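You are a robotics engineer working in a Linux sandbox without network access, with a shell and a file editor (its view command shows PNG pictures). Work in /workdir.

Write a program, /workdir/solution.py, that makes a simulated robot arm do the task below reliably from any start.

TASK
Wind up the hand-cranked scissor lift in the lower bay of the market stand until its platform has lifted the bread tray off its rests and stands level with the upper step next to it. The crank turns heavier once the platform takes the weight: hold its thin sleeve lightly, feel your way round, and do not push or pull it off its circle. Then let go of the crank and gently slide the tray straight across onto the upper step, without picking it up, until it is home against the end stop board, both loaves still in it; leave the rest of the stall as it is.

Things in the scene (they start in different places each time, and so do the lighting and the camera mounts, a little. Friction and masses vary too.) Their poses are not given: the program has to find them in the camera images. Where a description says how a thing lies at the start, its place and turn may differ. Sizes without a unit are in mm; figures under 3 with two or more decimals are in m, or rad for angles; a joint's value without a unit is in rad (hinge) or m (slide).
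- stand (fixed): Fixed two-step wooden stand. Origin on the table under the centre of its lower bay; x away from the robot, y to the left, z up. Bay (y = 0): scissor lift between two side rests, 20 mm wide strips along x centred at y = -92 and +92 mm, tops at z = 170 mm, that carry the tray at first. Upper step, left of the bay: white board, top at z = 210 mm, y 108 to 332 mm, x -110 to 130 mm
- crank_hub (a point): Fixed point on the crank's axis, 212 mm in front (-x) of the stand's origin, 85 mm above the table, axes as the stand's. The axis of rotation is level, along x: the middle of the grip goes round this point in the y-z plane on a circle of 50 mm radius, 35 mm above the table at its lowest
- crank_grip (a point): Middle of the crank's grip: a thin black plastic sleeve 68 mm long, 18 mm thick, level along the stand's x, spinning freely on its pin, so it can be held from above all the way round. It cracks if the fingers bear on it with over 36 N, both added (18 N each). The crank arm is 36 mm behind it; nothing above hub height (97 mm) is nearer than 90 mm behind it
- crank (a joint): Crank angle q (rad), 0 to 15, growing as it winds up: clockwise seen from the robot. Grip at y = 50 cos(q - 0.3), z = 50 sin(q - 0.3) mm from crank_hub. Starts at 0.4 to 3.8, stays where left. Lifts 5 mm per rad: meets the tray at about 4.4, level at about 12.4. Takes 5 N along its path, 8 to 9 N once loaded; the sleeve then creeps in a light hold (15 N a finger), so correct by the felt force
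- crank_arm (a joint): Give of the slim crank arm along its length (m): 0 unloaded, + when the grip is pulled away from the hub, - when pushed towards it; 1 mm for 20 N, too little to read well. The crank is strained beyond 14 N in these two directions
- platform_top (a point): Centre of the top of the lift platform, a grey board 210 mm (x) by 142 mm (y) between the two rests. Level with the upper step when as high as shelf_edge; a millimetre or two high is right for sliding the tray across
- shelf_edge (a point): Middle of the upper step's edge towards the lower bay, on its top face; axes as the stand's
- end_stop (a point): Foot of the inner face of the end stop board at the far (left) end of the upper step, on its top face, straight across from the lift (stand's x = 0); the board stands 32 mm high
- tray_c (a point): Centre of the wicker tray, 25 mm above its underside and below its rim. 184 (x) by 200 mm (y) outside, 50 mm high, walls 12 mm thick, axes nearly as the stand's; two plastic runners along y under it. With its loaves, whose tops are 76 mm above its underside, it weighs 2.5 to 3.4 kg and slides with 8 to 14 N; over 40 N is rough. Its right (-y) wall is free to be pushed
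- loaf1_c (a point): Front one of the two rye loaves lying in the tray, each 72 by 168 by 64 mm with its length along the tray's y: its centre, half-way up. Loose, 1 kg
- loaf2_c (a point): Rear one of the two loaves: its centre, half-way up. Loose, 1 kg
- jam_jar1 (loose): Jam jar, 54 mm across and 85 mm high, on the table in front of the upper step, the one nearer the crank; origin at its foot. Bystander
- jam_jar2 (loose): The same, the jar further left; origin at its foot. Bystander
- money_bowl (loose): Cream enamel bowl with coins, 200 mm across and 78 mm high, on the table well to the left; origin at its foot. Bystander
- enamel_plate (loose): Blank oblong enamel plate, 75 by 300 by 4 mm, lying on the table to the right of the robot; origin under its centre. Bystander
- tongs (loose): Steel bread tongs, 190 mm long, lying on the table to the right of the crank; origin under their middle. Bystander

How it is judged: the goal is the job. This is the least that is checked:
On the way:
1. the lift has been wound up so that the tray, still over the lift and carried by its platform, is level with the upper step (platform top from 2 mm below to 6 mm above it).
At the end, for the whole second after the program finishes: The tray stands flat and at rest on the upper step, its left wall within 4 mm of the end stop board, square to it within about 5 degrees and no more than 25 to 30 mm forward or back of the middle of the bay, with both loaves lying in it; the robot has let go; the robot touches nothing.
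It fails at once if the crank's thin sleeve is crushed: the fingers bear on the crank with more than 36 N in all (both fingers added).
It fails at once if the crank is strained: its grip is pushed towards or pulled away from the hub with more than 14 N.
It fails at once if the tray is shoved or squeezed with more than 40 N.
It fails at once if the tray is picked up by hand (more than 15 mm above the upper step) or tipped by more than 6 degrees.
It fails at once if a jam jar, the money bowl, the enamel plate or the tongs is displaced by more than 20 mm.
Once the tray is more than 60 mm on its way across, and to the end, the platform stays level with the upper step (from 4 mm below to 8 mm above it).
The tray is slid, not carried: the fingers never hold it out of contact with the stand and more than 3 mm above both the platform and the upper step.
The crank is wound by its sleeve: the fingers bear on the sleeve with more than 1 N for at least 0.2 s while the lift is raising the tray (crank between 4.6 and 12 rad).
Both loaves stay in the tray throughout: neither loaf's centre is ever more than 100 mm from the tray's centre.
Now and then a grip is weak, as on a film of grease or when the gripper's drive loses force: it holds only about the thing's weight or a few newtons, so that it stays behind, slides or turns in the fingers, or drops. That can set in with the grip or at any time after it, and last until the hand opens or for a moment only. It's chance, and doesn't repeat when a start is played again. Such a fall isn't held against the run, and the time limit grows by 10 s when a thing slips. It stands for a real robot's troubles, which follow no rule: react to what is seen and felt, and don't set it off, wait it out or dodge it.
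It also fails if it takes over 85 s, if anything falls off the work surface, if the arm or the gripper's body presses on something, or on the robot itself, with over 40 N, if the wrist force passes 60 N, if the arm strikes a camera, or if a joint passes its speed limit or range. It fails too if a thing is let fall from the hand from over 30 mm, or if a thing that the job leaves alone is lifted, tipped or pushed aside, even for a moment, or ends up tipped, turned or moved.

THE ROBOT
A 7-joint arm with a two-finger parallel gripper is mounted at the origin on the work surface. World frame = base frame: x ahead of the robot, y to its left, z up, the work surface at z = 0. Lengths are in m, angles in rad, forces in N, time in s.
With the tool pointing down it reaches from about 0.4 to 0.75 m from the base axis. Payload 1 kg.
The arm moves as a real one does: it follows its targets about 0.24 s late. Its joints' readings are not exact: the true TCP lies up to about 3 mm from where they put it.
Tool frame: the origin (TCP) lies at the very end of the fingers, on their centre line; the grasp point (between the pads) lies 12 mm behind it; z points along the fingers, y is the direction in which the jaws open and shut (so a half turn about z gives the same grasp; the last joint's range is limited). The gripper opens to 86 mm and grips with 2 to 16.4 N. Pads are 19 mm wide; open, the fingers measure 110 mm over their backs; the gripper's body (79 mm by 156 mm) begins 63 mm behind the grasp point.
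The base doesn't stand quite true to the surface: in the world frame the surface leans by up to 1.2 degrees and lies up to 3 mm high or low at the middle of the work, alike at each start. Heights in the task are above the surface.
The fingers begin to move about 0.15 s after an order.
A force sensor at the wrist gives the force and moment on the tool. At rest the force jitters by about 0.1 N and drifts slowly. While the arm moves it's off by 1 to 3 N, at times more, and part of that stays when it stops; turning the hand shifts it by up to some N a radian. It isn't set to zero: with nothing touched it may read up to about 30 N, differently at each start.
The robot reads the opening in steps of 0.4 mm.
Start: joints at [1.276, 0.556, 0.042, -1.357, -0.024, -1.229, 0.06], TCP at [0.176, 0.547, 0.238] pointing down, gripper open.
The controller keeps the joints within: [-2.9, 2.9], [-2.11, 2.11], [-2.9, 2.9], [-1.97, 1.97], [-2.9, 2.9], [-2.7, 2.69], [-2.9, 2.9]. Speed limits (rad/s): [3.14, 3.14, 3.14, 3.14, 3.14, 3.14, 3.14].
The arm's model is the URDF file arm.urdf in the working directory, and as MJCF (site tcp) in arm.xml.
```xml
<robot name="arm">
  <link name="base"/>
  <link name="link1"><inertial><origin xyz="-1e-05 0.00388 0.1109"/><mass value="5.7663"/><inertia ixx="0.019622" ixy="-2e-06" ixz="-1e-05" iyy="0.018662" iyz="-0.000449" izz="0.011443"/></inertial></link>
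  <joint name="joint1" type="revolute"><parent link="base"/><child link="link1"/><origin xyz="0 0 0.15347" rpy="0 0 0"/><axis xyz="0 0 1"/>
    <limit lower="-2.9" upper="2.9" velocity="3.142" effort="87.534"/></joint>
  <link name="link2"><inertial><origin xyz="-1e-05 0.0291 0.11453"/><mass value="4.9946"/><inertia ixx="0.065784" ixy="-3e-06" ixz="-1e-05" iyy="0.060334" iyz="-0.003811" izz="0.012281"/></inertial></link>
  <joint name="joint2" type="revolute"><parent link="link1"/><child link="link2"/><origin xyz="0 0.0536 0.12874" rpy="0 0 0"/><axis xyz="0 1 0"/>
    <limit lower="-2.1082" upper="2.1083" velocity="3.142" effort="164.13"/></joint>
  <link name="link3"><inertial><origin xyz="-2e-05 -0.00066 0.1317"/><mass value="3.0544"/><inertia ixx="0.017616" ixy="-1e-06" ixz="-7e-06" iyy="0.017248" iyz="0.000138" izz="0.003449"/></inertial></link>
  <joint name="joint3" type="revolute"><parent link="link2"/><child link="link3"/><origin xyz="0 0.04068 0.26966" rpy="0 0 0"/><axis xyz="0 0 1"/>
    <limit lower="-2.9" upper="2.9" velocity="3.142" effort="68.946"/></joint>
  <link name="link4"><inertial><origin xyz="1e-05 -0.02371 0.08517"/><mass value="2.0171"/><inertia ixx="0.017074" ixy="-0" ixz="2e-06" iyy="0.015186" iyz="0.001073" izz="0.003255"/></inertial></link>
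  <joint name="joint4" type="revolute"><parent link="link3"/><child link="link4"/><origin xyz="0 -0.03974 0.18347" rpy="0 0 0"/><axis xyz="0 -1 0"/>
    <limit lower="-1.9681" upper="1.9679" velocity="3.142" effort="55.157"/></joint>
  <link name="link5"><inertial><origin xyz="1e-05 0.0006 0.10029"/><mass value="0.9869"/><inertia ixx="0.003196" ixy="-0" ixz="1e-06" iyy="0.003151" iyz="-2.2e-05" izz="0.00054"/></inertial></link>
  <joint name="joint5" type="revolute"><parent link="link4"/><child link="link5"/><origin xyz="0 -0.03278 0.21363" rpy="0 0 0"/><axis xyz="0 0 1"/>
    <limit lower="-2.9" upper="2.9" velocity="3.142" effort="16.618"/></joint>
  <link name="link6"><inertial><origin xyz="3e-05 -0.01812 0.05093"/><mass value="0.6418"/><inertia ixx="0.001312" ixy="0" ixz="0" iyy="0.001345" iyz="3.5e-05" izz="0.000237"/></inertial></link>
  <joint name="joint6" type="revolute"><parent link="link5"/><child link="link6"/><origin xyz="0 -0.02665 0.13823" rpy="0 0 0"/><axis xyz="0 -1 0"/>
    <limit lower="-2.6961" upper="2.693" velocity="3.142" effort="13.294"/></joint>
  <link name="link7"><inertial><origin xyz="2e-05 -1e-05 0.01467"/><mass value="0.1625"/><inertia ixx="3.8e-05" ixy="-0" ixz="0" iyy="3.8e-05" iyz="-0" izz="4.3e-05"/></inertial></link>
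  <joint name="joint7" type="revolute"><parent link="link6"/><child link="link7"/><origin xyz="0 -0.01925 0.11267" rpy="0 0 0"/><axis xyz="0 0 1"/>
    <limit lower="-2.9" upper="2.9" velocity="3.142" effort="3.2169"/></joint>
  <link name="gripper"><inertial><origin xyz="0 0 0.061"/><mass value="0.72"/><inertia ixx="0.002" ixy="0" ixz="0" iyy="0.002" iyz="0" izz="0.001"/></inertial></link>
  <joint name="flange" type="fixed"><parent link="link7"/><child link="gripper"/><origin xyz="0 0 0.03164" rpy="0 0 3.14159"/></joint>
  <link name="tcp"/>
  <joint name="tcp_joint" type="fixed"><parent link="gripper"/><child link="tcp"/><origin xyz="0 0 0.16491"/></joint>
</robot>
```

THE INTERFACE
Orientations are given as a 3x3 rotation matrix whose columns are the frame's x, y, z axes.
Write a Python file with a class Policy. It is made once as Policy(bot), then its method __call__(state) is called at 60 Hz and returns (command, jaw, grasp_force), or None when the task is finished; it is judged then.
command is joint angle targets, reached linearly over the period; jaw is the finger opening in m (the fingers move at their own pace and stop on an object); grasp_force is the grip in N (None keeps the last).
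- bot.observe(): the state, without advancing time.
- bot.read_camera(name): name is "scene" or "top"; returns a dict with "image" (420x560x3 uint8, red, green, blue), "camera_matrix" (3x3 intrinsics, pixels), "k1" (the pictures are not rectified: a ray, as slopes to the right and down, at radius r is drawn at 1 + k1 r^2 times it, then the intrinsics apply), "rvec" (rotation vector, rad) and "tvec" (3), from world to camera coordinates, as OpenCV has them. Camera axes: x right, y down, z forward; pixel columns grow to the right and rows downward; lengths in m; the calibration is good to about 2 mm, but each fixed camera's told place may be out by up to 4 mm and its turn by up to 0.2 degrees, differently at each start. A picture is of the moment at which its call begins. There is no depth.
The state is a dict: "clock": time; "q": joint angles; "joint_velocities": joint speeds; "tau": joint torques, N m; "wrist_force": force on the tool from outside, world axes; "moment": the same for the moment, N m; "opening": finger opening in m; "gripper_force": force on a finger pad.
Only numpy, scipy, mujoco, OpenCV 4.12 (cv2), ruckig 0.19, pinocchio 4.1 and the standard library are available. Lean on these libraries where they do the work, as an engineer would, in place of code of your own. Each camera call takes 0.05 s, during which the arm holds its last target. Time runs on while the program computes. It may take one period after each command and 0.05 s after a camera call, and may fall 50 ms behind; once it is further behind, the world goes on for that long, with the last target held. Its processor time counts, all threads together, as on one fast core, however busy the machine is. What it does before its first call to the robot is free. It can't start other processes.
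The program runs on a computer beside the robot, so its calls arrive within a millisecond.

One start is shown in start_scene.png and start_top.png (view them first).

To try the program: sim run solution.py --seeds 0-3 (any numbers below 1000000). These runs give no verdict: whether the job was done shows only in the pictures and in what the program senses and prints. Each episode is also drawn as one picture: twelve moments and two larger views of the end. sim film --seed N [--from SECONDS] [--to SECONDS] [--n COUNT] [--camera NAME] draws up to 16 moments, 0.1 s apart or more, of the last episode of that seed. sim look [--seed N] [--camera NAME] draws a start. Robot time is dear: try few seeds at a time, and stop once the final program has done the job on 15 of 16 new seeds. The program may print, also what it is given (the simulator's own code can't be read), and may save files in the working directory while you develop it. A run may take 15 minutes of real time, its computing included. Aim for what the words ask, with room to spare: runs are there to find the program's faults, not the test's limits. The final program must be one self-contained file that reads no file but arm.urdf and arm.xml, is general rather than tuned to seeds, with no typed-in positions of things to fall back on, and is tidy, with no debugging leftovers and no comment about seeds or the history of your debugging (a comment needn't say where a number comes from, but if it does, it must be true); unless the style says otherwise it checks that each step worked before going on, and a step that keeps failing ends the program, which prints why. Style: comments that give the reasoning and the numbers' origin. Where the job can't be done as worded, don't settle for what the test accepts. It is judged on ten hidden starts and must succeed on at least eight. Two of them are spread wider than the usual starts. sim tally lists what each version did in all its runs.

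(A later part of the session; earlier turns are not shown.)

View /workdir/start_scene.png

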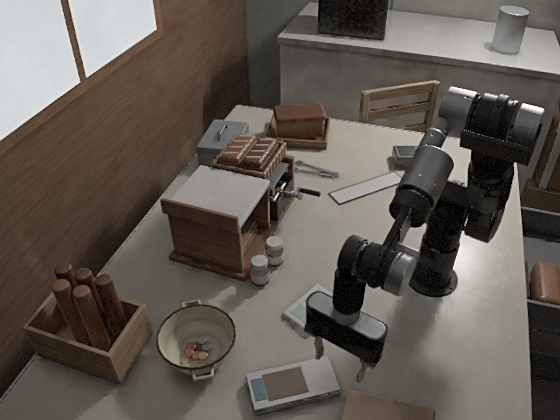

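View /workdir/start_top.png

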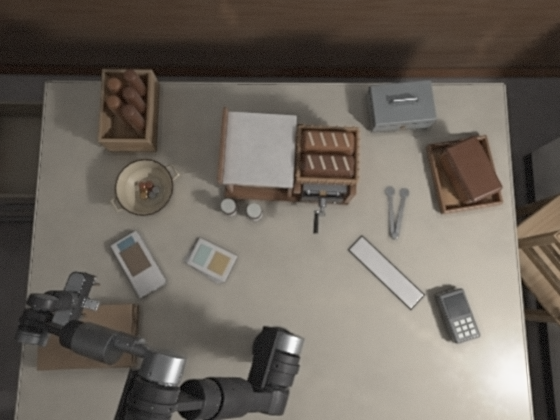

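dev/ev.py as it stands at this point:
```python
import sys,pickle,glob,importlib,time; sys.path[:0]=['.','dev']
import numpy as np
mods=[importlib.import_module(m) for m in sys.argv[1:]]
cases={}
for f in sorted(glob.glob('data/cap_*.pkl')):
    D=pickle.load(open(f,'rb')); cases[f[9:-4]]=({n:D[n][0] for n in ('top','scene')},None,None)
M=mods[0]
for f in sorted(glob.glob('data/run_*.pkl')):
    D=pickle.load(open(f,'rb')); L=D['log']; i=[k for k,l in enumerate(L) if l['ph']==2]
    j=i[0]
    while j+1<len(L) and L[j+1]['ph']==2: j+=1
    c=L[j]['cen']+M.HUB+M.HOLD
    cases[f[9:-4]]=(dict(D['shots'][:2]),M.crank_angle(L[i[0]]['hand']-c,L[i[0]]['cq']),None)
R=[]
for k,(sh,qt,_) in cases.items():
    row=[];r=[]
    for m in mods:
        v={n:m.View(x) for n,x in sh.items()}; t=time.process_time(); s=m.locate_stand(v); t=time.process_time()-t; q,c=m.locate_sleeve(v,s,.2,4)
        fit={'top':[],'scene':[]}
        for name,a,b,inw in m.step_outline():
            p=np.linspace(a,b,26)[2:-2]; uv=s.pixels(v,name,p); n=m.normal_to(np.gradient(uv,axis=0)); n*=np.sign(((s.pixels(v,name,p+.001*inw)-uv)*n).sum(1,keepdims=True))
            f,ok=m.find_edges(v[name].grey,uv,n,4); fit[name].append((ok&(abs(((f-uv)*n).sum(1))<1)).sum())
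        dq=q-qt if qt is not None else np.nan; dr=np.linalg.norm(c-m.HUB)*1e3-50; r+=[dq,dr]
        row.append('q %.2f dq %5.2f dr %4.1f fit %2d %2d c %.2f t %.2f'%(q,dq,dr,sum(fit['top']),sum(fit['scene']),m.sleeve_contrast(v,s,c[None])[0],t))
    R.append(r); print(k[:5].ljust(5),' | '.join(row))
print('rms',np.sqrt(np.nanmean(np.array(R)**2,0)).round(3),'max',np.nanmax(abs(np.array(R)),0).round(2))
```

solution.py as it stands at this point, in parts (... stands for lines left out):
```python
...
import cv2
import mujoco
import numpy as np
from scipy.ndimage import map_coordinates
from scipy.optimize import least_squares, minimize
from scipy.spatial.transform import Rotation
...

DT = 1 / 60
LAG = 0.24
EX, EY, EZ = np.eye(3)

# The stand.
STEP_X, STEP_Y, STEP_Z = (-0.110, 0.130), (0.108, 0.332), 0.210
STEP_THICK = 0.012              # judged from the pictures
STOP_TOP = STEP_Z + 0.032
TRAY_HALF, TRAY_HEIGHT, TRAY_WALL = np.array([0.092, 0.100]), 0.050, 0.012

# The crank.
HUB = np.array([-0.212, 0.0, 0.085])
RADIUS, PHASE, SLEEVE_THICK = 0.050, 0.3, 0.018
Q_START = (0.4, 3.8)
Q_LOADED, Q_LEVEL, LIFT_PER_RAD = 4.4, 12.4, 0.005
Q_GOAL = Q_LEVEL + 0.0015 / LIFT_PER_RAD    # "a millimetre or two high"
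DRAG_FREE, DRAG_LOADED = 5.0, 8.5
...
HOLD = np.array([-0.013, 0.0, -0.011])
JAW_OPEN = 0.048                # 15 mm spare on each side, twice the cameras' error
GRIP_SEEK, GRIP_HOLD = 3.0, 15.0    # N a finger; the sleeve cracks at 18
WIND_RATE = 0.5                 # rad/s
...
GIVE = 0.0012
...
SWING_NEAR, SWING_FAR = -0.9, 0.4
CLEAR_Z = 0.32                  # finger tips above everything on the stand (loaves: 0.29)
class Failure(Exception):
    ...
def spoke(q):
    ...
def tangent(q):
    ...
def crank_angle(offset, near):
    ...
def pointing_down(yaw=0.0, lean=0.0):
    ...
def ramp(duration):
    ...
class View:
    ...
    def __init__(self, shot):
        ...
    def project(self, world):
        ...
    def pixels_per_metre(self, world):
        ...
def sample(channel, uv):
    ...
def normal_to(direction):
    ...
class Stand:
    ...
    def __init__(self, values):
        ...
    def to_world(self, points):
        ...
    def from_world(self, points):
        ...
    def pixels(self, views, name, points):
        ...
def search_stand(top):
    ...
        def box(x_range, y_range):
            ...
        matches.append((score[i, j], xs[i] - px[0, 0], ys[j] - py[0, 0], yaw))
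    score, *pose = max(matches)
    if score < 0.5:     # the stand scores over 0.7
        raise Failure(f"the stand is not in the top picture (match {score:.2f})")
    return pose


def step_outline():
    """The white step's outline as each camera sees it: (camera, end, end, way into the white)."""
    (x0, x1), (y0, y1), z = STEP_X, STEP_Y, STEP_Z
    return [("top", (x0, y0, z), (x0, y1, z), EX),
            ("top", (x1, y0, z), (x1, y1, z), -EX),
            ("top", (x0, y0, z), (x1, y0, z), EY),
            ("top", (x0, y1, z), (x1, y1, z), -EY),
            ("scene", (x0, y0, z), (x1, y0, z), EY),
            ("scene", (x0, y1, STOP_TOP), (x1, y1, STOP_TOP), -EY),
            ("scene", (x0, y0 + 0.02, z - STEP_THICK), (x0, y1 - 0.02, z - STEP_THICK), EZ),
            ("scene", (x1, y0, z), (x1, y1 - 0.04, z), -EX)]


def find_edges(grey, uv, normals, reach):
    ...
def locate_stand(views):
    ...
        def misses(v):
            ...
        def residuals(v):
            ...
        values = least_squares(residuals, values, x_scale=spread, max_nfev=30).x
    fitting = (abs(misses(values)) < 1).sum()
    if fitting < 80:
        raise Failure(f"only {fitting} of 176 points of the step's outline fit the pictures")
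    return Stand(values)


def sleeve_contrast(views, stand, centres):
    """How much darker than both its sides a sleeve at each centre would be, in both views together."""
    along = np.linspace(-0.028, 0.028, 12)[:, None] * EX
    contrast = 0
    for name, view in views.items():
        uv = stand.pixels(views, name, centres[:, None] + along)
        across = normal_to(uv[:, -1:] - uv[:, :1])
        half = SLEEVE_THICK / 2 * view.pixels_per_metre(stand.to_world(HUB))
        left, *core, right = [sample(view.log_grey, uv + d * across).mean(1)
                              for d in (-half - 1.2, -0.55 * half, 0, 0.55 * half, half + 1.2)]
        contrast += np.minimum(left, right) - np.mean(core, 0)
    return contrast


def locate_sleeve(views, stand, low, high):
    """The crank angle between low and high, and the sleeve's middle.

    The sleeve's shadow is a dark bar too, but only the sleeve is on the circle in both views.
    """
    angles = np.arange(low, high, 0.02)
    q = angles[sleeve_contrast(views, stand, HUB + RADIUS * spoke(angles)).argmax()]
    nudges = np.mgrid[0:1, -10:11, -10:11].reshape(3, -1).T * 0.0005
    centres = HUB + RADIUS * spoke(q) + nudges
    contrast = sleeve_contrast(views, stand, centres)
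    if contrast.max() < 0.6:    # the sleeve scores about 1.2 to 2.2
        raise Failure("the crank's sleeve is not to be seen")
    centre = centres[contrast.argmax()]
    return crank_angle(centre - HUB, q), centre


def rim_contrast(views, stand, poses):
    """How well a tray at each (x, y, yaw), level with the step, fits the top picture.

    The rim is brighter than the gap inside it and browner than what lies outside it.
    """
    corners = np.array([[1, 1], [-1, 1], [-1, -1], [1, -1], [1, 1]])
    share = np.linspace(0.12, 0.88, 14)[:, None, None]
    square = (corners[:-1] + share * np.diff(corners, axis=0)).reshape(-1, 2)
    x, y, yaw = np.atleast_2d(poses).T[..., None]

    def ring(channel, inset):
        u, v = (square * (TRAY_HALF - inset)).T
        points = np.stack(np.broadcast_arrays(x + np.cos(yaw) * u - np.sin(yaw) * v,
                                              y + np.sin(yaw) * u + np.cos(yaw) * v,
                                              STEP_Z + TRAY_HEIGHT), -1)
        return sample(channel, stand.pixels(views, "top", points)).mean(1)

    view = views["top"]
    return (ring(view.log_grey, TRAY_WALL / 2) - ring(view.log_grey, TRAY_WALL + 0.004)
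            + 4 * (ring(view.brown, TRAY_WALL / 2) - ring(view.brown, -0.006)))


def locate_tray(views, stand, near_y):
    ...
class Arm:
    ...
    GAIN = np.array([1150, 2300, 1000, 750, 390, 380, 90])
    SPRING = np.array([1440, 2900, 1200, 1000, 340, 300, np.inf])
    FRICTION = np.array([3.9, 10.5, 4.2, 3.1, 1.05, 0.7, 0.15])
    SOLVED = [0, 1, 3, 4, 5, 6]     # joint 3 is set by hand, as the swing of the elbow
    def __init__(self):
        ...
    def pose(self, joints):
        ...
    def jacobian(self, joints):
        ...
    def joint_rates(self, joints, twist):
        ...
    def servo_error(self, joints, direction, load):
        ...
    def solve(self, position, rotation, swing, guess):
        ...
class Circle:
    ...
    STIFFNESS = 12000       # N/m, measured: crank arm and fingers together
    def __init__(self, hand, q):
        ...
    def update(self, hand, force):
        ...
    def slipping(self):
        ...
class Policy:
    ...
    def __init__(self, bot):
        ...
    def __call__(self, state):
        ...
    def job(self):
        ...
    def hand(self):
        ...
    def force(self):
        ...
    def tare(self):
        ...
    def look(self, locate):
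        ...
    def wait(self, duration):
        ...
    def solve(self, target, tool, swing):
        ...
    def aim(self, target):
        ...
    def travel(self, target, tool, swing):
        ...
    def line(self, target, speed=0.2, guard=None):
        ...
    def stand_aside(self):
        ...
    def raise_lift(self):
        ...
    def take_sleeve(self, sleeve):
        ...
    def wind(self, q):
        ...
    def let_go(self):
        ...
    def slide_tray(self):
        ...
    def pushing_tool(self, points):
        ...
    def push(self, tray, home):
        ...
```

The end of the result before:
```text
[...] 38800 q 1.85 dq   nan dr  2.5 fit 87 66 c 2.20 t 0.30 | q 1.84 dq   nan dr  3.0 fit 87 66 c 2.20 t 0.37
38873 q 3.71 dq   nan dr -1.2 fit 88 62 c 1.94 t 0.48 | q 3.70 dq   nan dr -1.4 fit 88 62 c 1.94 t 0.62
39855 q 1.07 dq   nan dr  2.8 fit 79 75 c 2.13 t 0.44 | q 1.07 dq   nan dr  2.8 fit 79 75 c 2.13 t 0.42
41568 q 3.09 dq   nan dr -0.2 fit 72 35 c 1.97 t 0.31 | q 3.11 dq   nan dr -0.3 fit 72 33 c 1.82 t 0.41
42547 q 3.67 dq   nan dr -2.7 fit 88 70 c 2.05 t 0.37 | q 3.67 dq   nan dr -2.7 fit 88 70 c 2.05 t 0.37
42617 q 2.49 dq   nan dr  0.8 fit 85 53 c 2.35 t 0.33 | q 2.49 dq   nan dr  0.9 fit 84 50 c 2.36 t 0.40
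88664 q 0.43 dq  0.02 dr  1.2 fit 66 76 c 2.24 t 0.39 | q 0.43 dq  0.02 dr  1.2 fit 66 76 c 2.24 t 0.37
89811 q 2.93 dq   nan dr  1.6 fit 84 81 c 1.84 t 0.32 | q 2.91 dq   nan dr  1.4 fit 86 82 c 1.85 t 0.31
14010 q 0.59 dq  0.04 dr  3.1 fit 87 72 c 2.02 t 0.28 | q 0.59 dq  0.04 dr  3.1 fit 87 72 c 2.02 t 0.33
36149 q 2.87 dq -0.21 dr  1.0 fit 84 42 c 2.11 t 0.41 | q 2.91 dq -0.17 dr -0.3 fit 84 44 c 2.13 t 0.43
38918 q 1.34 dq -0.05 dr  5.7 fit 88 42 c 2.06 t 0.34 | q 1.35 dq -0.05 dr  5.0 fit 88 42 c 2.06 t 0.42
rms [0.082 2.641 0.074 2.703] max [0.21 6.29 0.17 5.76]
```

```bash
cd /workdir; cat > dev/ov2.py <<'E'
import sys,pickle,glob; sys.path[:0]=['.']
from solution import *
T=[]
for k in sys.argv[1:]:
    f=(glob.glob(f'data/cap_{k}*')+glob.glob(f'data/run_{k}*'))[0]; D=pickle.load(open(f,'rb'))
    sh=dict(D['shots'][:2]) if 'shots' in D else {n:D[n][0] for n in ('top','scene')}
    views={n:View(r) for n,r in sh.items()}
    s=locate_stand(views); print(k,s.origin.round(4),Rotation.from_matrix(s.R).as_euler('xyz',True).round(2),s.shift,np.round(search_stand(views['top']),3))
    q,c=locate_sleeve(views,s,.2,4);n='scene'
    Z=5;o=(s.pixels(views,n,np.array([-.06,.14,.15]))-[72,72]).astype(int)
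    im=cv2.resize(sh[n]['image'][o[1]:o[1]+120,o[0]:o[0]+160,::-1],None,fx=Z,fy=Z,interpolation=cv2.INTER_CUBIC)
    im=(255*(im/255)**.7).astype(np.uint8)
    px=lambda p:tuple(np.round((s.pixels(views,n,np.array(p))-o+.5)*Z-.5).astype(int))
    for e in step_outline():
        if e[0]==n: cv2.line(im,px(e[1]),px(e[2]),(0,255,0),1)
    cv2.line(im,px(c-.034*EX),px(c+.034*EX),(0,0,255),1); cv2.line(im,px(HUB+.036*EX),px(HUB+.1*EX),(0,0,255),1); T.append(im)
cv2.imwrite('pics/z.png',np.vstack([np.hstack(T[i:i+2]) for i in range(0,len(T),2)]))
E
python dev/ov2.py 27714 31074 36149 35533 41568 38918
```

View /workdir/pics/z.png

```text
27714 [ 0.6712 -0.0073 -0.0015] [-0.32  0.07  5.33] {'top': array([1.19001713, 1.95636294]), 'scene': array([-2.13740709,  0.52624737])} [ 0.66  -0.008  0.07 ]
31074 [ 0.681  -0.0623 -0.0014] [-0.33 -0.25  1.06] {'top': array([1.79542304, 1.14348164]), 'scene': array([-1.78419512,  0.73694214])} [ 0.672 -0.064  0.   ]
36149 [ 0.6426 -0.1961 -0.0012] [-0.51 -0.01  1.79] {'top': array([0.57254878, 0.0732103 ]), 'scene': array([-0.08117104,  0.05341461])} [ 0.64  -0.188  0.   ]
35533 [ 0.6445 -0.1441 -0.0009] [-0.17  0.08 -4.06] {'top': array([0.23751067, 1.24506341]), 'scene': array([-1.2213566, -0.2801499])} [ 0.64 -0.14 -0.07]
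41568 [ 0.6532 -0.0501 -0.0015] [-0.35  0.05  0.37] {'top': array([1.03124107, 1.89239104]), 'scene': array([-1.98016907,  0.41231683])} [ 0.64  -0.048 -0.035]
38918 [ 0.6351 -0.1628 -0.0011] [-0.11  0.01  4.03] {'top': array([0.39602384, 0.15802032]), 'scene': array([-0.2481234 ,  0.89230519])} [ 0.628 -0.16   0.035]
```

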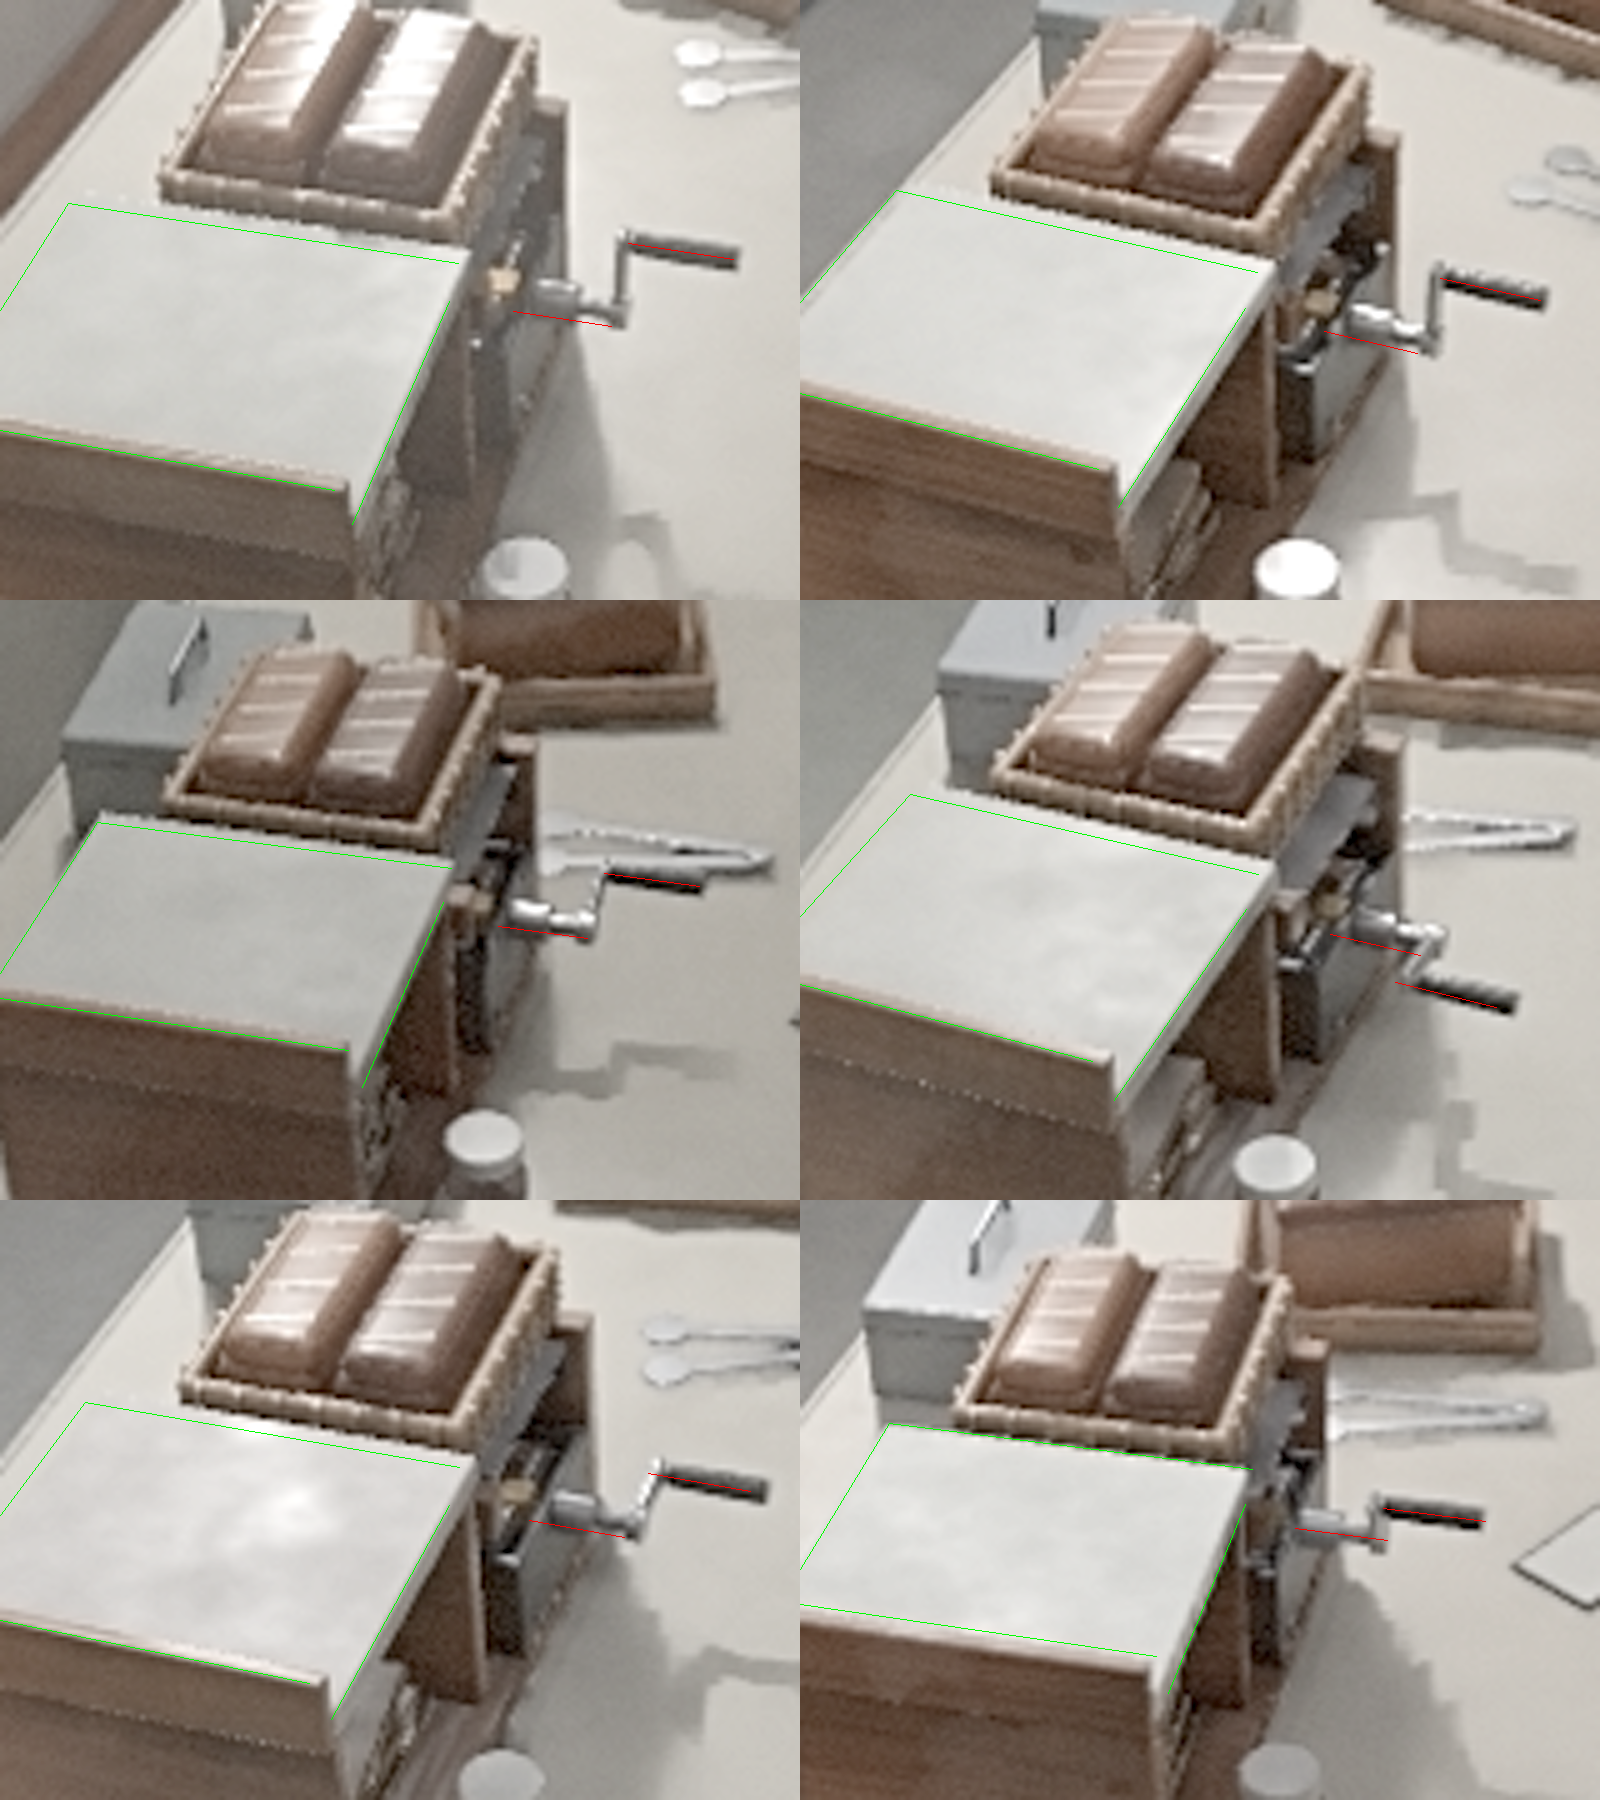

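```bash
cd /workdir; python - <<'E'
s=open('solution.py').read()
def rep(a,b,n=1):
    global s
    assert s.count(a)==n,a
    s=s.replace(a,b)
rep("STEP_THICK = 0.012              # judged from the pictures","STEP_THICK, STOP_THICK = 0.012, 0.012       # judged from the pictures")
a=s.index("def step_outline():"); b=s.index("def sleeve_contrast(")
s=s[:a]+'''def step_outline(name):
    """Points on the white step's edges that one camera sees, along each edge, and the way into the white.

    From the side the end stop and the step's front each show two edges a few pixels apart, and
    the light decides which is the stronger.  Both are listed, so neither is taken for the other.
    """
    (x0, x1), (y0, y1), z = STEP_X, STEP_Y, STEP_Z
    edges = [((x0, y0, z), (x0, y1, z), EX), ((x1, y0, z), (x1, y1 - 0.04, z), -EX), ((x0, y0, z), (x1, y0, z), EY)]
    if name == "top":
        edges += [((x0, y1, z), (x1, y1, z), -EY)]
    else:
        edges += [((x0, y0, z - STEP_THICK), (x0, y1, z - STEP_THICK), EZ)]
        edges += [((x0, y, STOP_TOP), (x1, y, STOP_TOP), -EY) for y in (y1, y1 + STOP_THICK)]
    return (np.concatenate([np.linspace(start, end, 26)[2:-2] for start, end, _ in edges]),
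            np.repeat([np.subtract(end, start) for start, end, _ in edges], 22, 0),
            np.repeat([inward for _, _, inward in edges], 22, 0))


def project_outline(views, name, stand):
    """The outline's points, their pixels, and the pixel normals that point into the white."""
    points, along, inward = step_outline(name)
    uv = stand.pixels(views, name, points)
    normals = normal_to(stand.pixels(views, name, points + 0.01 * along) - uv)
    inside = stand.pixels(views, name, points + 0.001 * inward) - uv
    return points, uv, normals * np.sign((inside * normals).sum(1, keepdims=True))


def rise(view, uv, normals):
    """The step in brightness across each pixel."""
    return sample(view.grey, uv + 0.75 * normals) - sample(view.grey, uv - 0.75 * normals)


def find_edges(views, name, stand, reach):
    """Outline points with a clear edge within reach pixels: the points, the edge's pixels, its normals."""
    points, uv, normals = project_outline(views, name, stand)
    steps = np.arange(-reach, reach + 0.01, 0.25)
    line = uv[:, None] + steps[:, None] * normals[:, None]
    profile = rise(views[name], line, normals[:, None])
    best, peak = profile.argmax(1), profile.max(1)
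    weight = np.clip(profile - 0.7 * peak[:, None], 0, None) * (abs(steps - steps[best, None]) < 1.3)
    found = (weight[..., None] * line).sum(1) / (weight.sum(1, keepdims=True) + 1e-9)
    clear = (peak > 8) & (best > 0) & (best < len(steps) - 1)       # the noise is 2 grey levels
    return points[clear], found[clear], normals[clear]


def refine_stand(views, names, values, prior, reach):
    """One round of fitting the stand to the edges within reach pixels in the named views."""
    # The table is within 3 mm and about a degree of z = 0; a mount's error is about a pixel.
    spread = np.array([0.05, 0.05, 0.002, 0.006, 0.006, 0.2, 1.1, 1.1, 1.2, 1.2])
    edges = {name: find_edges(views, name, Stand(values), reach) for name in names}
    for name, (points, _, _) in edges.items():
        if len(points) < 35:
            raise Failure(f"only {len(points)} points of the step's outline show in the {name} picture")

    def residuals(v):
        stand, scale = Stand(v), reach / 3
        miss = np.concatenate([((stand.pixels(views, name, points) - found) * normals).sum(1)
                               for name, (points, found, normals) in edges.items()])
        # Cauchy loss on the edges only: shadows and glints make false ones.
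        return np.r_[np.sign(miss) * scale * np.sqrt(np.log1p((miss / scale) ** 2)), (v - prior) / spread]

    return least_squares(residuals, values, x_scale=spread, max_nfev=30).x


def locate_stand(views):
    """Fit the top view, whose outline is plain; slide the scene view onto that; then fit both."""
    x, y, yaw = search_stand(views["top"])
    values = prior = np.array([x, y, 0, 0, 0, yaw, 0, 0, 0, 0])
    for reach in (6, 2):
        values = refine_stand(views, ["top"], values, prior, reach)
    _, uv, normals = project_outline(views, "scene", Stand(values))
    shifts = np.mgrid[-12:13, -12:13].reshape(2, -1).T * 0.5
    # The tanh makes a faint edge count nearly as much as a strong one.
    match = np.tanh(rise(views["scene"], uv + shifts[:, None], normals) / 25).sum(1)
    values[8:10] += shifts[match.argmax()]
    for reach in (1.5, 1.25):
        values = refine_stand(views, ["top", "scene"], values, prior, reach)
    return Stand(values)


'''+s[b:]
a=s.index("    angles = np.arange(low, high, 0.02)"); b=s.index("def rim_contrast(")
s=s[:a]+'''    # Within 8 mm of the circle, to allow for the error of the stand's fit.
    angles, radii = (grid.ravel() for grid in np.meshgrid(np.arange(low, high, 0.015),
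                                                          RADIUS + np.linspace(-0.008, 0.008, 17)))
    centres = HUB + radii[:, None] * spoke(angles)
    contrast = sleeve_contrast(views, stand, centres)
    best = contrast.argmax()
    if contrast[best] < 0.6:    # the sleeve scores about 1.2 to 2.3
        raise Failure("the crank's sleeve is not to be seen")
    return angles[best], centres[best]


'''+s[b:]
open('solution.py','w').write(s)

s=open('dev/ev.py').read()
a=s.index("        fit={"); b=s.index("        dq=q-qt")
s=s[:a]+"        fit={n:[len(m.find_edges(v,n,s,1.25)[0]) if hasattr(m,'rise') else 0] for n in v}\n"+s[b:]
s=s.replace("t %.2f'%(q,dq,dr,sum(fit['top']),sum(fit['scene']),m.sleeve_contrast(v,s,c[None])[0],t)","t %.2f rp %5.2f %5.2f sh %s'%(q,dq,dr,sum(fit['top']),sum(fit['scene']),m.sleeve_contrast(v,s,c[None])[0],t,*m.Rotation.from_matrix(s.R).as_euler('xyz',True)[:2],s.shift['scene'].round(1))")
open('dev/ev.py','w').write(s)
s=open('dev/ov2.py').read()
s=s.replace("""    for e in step_outline():
        if e[0]==n: cv2.line(im,px(e[1]),px(e[2]),(0,255,0),1)""","""    for p in step_outline(n)[0]: cv2.circle(im,px(p),1,(0,200,0),-1)""")
open('dev/ov2.py','w').write(s)
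E
python dev/ev.py solution; python dev/ov2.py 27714 31074 36149 35533 41568 38918
```

View /workdir/pics/z.png

```text
10633 q 1.81 dq   nan dr  0.0 fit 88 128 c 1.38 t 0.36 rp -0.35  0.00 sh [-0.4  0.5]
11475 q 2.47 dq -0.07 dr  1.0 fit 88 107 c 1.67 t 0.26 rp -0.28 -0.07 sh [-1.  -0.4]
12107 q 0.50 dq   nan dr  4.0 fit 88 110 c 1.30 t 0.29 rp -0.18  0.08 sh [-0.2 -1.1]
13249 q 3.67 dq   nan dr -2.0 fit 88 130 c 1.95 t 0.49 rp -0.14  0.06 sh [ 1.  -1.9]
17603 q 2.20 dq   nan dr -0.0 fit 86 117 c 1.23 t 0.46 rp -0.18  0.06 sh [ 0.6 -0.7]
18192 q 1.49 dq   nan dr  5.0 fit 88 106 c 1.68 t 0.27 rp -0.21 -0.10 sh [ 0.1 -1.1]
18687 q 1.57 dq   nan dr  1.0 fit 88 97 c 1.66 t 0.45 rp -0.26  0.13 sh [-0.3  0.1]
20079 q 1.90 dq   nan dr  4.0 fit 87 83 c 2.04 t 0.53 rp -0.12  0.02 sh [ 1.2 -1. ]
20878 q 3.04 dq   nan dr -1.0 fit 87 129 c 1.94 t 0.58 rp -0.20  0.00 sh [-0.1  0.2]
21543 q 2.20 dq -0.10 dr  3.0 fit 88 108 c 2.16 t 0.27 rp -0.35 -0.13 sh [-0.5 -0.2]
21638 q 1.94 dq   nan dr  1.0 fit 84 125 c 1.93 t 0.55 rp -0.33  0.07 sh [-0.3 -0.6]
23152 q 2.74 dq   nan dr -1.0 fit 88 106 c 1.41 t 0.54 rp -0.23  0.24 sh [1.1 1.1]
25299 q 0.55 dq   nan dr  5.0 fit 76 109 c 1.38 t 0.55 rp -0.14  0.06 sh [1.5 0.3]
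25323 q 1.12 dq -0.02 dr  2.0 fit 84 127 c 1.53 t 0.30 rp -0.28  0.04 sh [0.4 0.3]
25993 q 3.43 dq -0.07 dr -3.0 fit 88 121 c 1.48 t 0.26 rp -0.36  0.05 sh [-0.2 -0.7]
27714 q 1.99 dq   nan dr  3.0 fit 81 85 c 1.56 t 0.29 rp -0.27  0.08 sh [-1.  -0.9]
28551 q 1.16 dq -0.00 dr  2.0 fit 88 124 c 1.26 t 0.27 rp -0.22 -0.08 sh [-0.6 -0.5]
29575 q 2.87 dq   nan dr  0.0 fit 87 127 c 1.83 t 0.23 rp -0.06 -0.07 sh [-0.1 -0.3]
30471 q 2.68 dq -0.13 dr -0.0 fit 86 129 c 1.58 t 0.33 rp -0.30  0.01 sh [-0.8  0.2]
31074 q 1.90 dq   nan dr  2.0 fit 87 121 c 1.87 t 0.31 rp -0.41  0.04 sh [ 0.3 -0.3]
35533 q 0.50 dq   nan dr  6.0 fit 84 99 c 1.70 t 0.28 rp -0.22  0.12 sh [ 0.6 -1.6]
36037 q 1.34 dq -0.01 dr  2.0 fit 88 109 c 2.17 t 0.28 rp -0.26 -0.10 sh [1.  0.8]
36893 q 1.55 dq -0.03 dr  2.0 fit 88 131 c 2.11 t 0.35 rp -0.23 -0.10 sh [1.1 1.5]
38723 q 0.77 dq   nan dr  3.0 fit 88 113 c 1.75 t 0.47 rp -0.23 -0.05 sh [-0.4  0.6]
38800 q 1.84 dq   nan dr  3.0 fit 88 109 c 2.19 t 0.25 rp -0.22 -0.17 sh [-0.2  0.3]
38873 q 3.70 dq   nan dr -1.0 fit 88 116 c 1.93 t 0.25 rp -0.39  0.10 sh [-0.3  0.3]
39855 q 1.07 dq   nan dr  6.0 fit 83 128 c 2.12 t 0.38 rp -0.15 -0.08 sh [ 0.1 -0.9]
41568 q 3.31 dq   nan dr -3.0 fit 72 91 c 1.98 t 0.26 rp -0.17  0.10 sh [-0.6 -0.6]
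42547 q 3.68 dq   nan dr -2.0 fit 88 125 c 2.04 t 0.32 rp -0.26 -0.07 sh [-0.8 -0.2]
42617 q 2.50 dq   nan dr  1.0 fit 85 128 c 2.33 t 0.29 rp -0.31  0.06 sh [-0.7  0.2]
88664 q 0.44 dq  0.04 dr  2.0 fit 78 94 c 2.25 t 0.31 rp -0.32 -0.08 sh [-0.7 -0.5]
89811 q 2.92 dq   nan dr  1.0 fit 87 107 c 1.86 t 0.30 rp -0.24 -0.19 sh [-0.5 -0.1]
14010 q 0.59 dq  0.03 dr  3.0 fit 87 110 c 2.02 t 0.23 rp -0.34 -0.11 sh [-0.3 -0.2]
36149 q 3.07 dq -0.01 dr -2.0 fit 88 108 c 2.14 t 0.32 rp -0.20  0.12 sh [ 0.3 -0.8]
38918 q 1.34 dq -0.05 dr  6.0 fit 88 93 c 2.06 t 0.26 rp -0.41 -0.03 sh [-0.3  0.7]
rms [0.06  2.913] max [0.13 6.  ]
27714 [ 6.686e-01 -1.150e-02 -1.000e-04] [-0.27  0.08  5.49] {'top': array([0.10618684, 1.14224462]), 'scene': array([-1.00826201, -0.92834903])} [ 0.66  -0.008  0.07 ]
31074 [ 6.754e-01 -6.810e-02 -5.000e-04] [-0.41  0.04  1.04] {'top': array([ 0.10734204, -0.12783128]), 'scene': array([ 0.28618213, -0.25624121])} [ 0.672 -0.064  0.   ]
36149 [ 6.413e-01 -1.987e-01 -6.000e-04] [-0.2   0.12  1.67] {'top': array([-0.48703184,  0.1165686 ]), 'scene': array([ 0.31886671, -0.81984065])} [ 0.64  -0.188  0.   ]
35533 [ 6.394e-01 -1.479e-01  4.000e-04] [-0.22  0.12 -3.97] {'top': array([-0.75712116, -0.1973067 ]), 'scene': array([ 0.6380609 , -1.62215175])} [ 0.64 -0.14 -0.07]
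41568 [ 6.491e-01 -5.390e-02 -3.000e-04] [-0.17  0.1   0.48] {'top': array([-0.0749865 ,  0.73958283]), 'scene': array([-0.55752237, -0.64133226])} [ 0.64  -0.048 -0.035]
38918 [ 0.6354 -0.1627 -0.001 ] [-0.41 -0.03  4.04] {'top': array([0.70684249, 0.06073134]), 'scene': array([-0.26650285,  0.69381939])} [ 0.628 -0.16   0.035]
```

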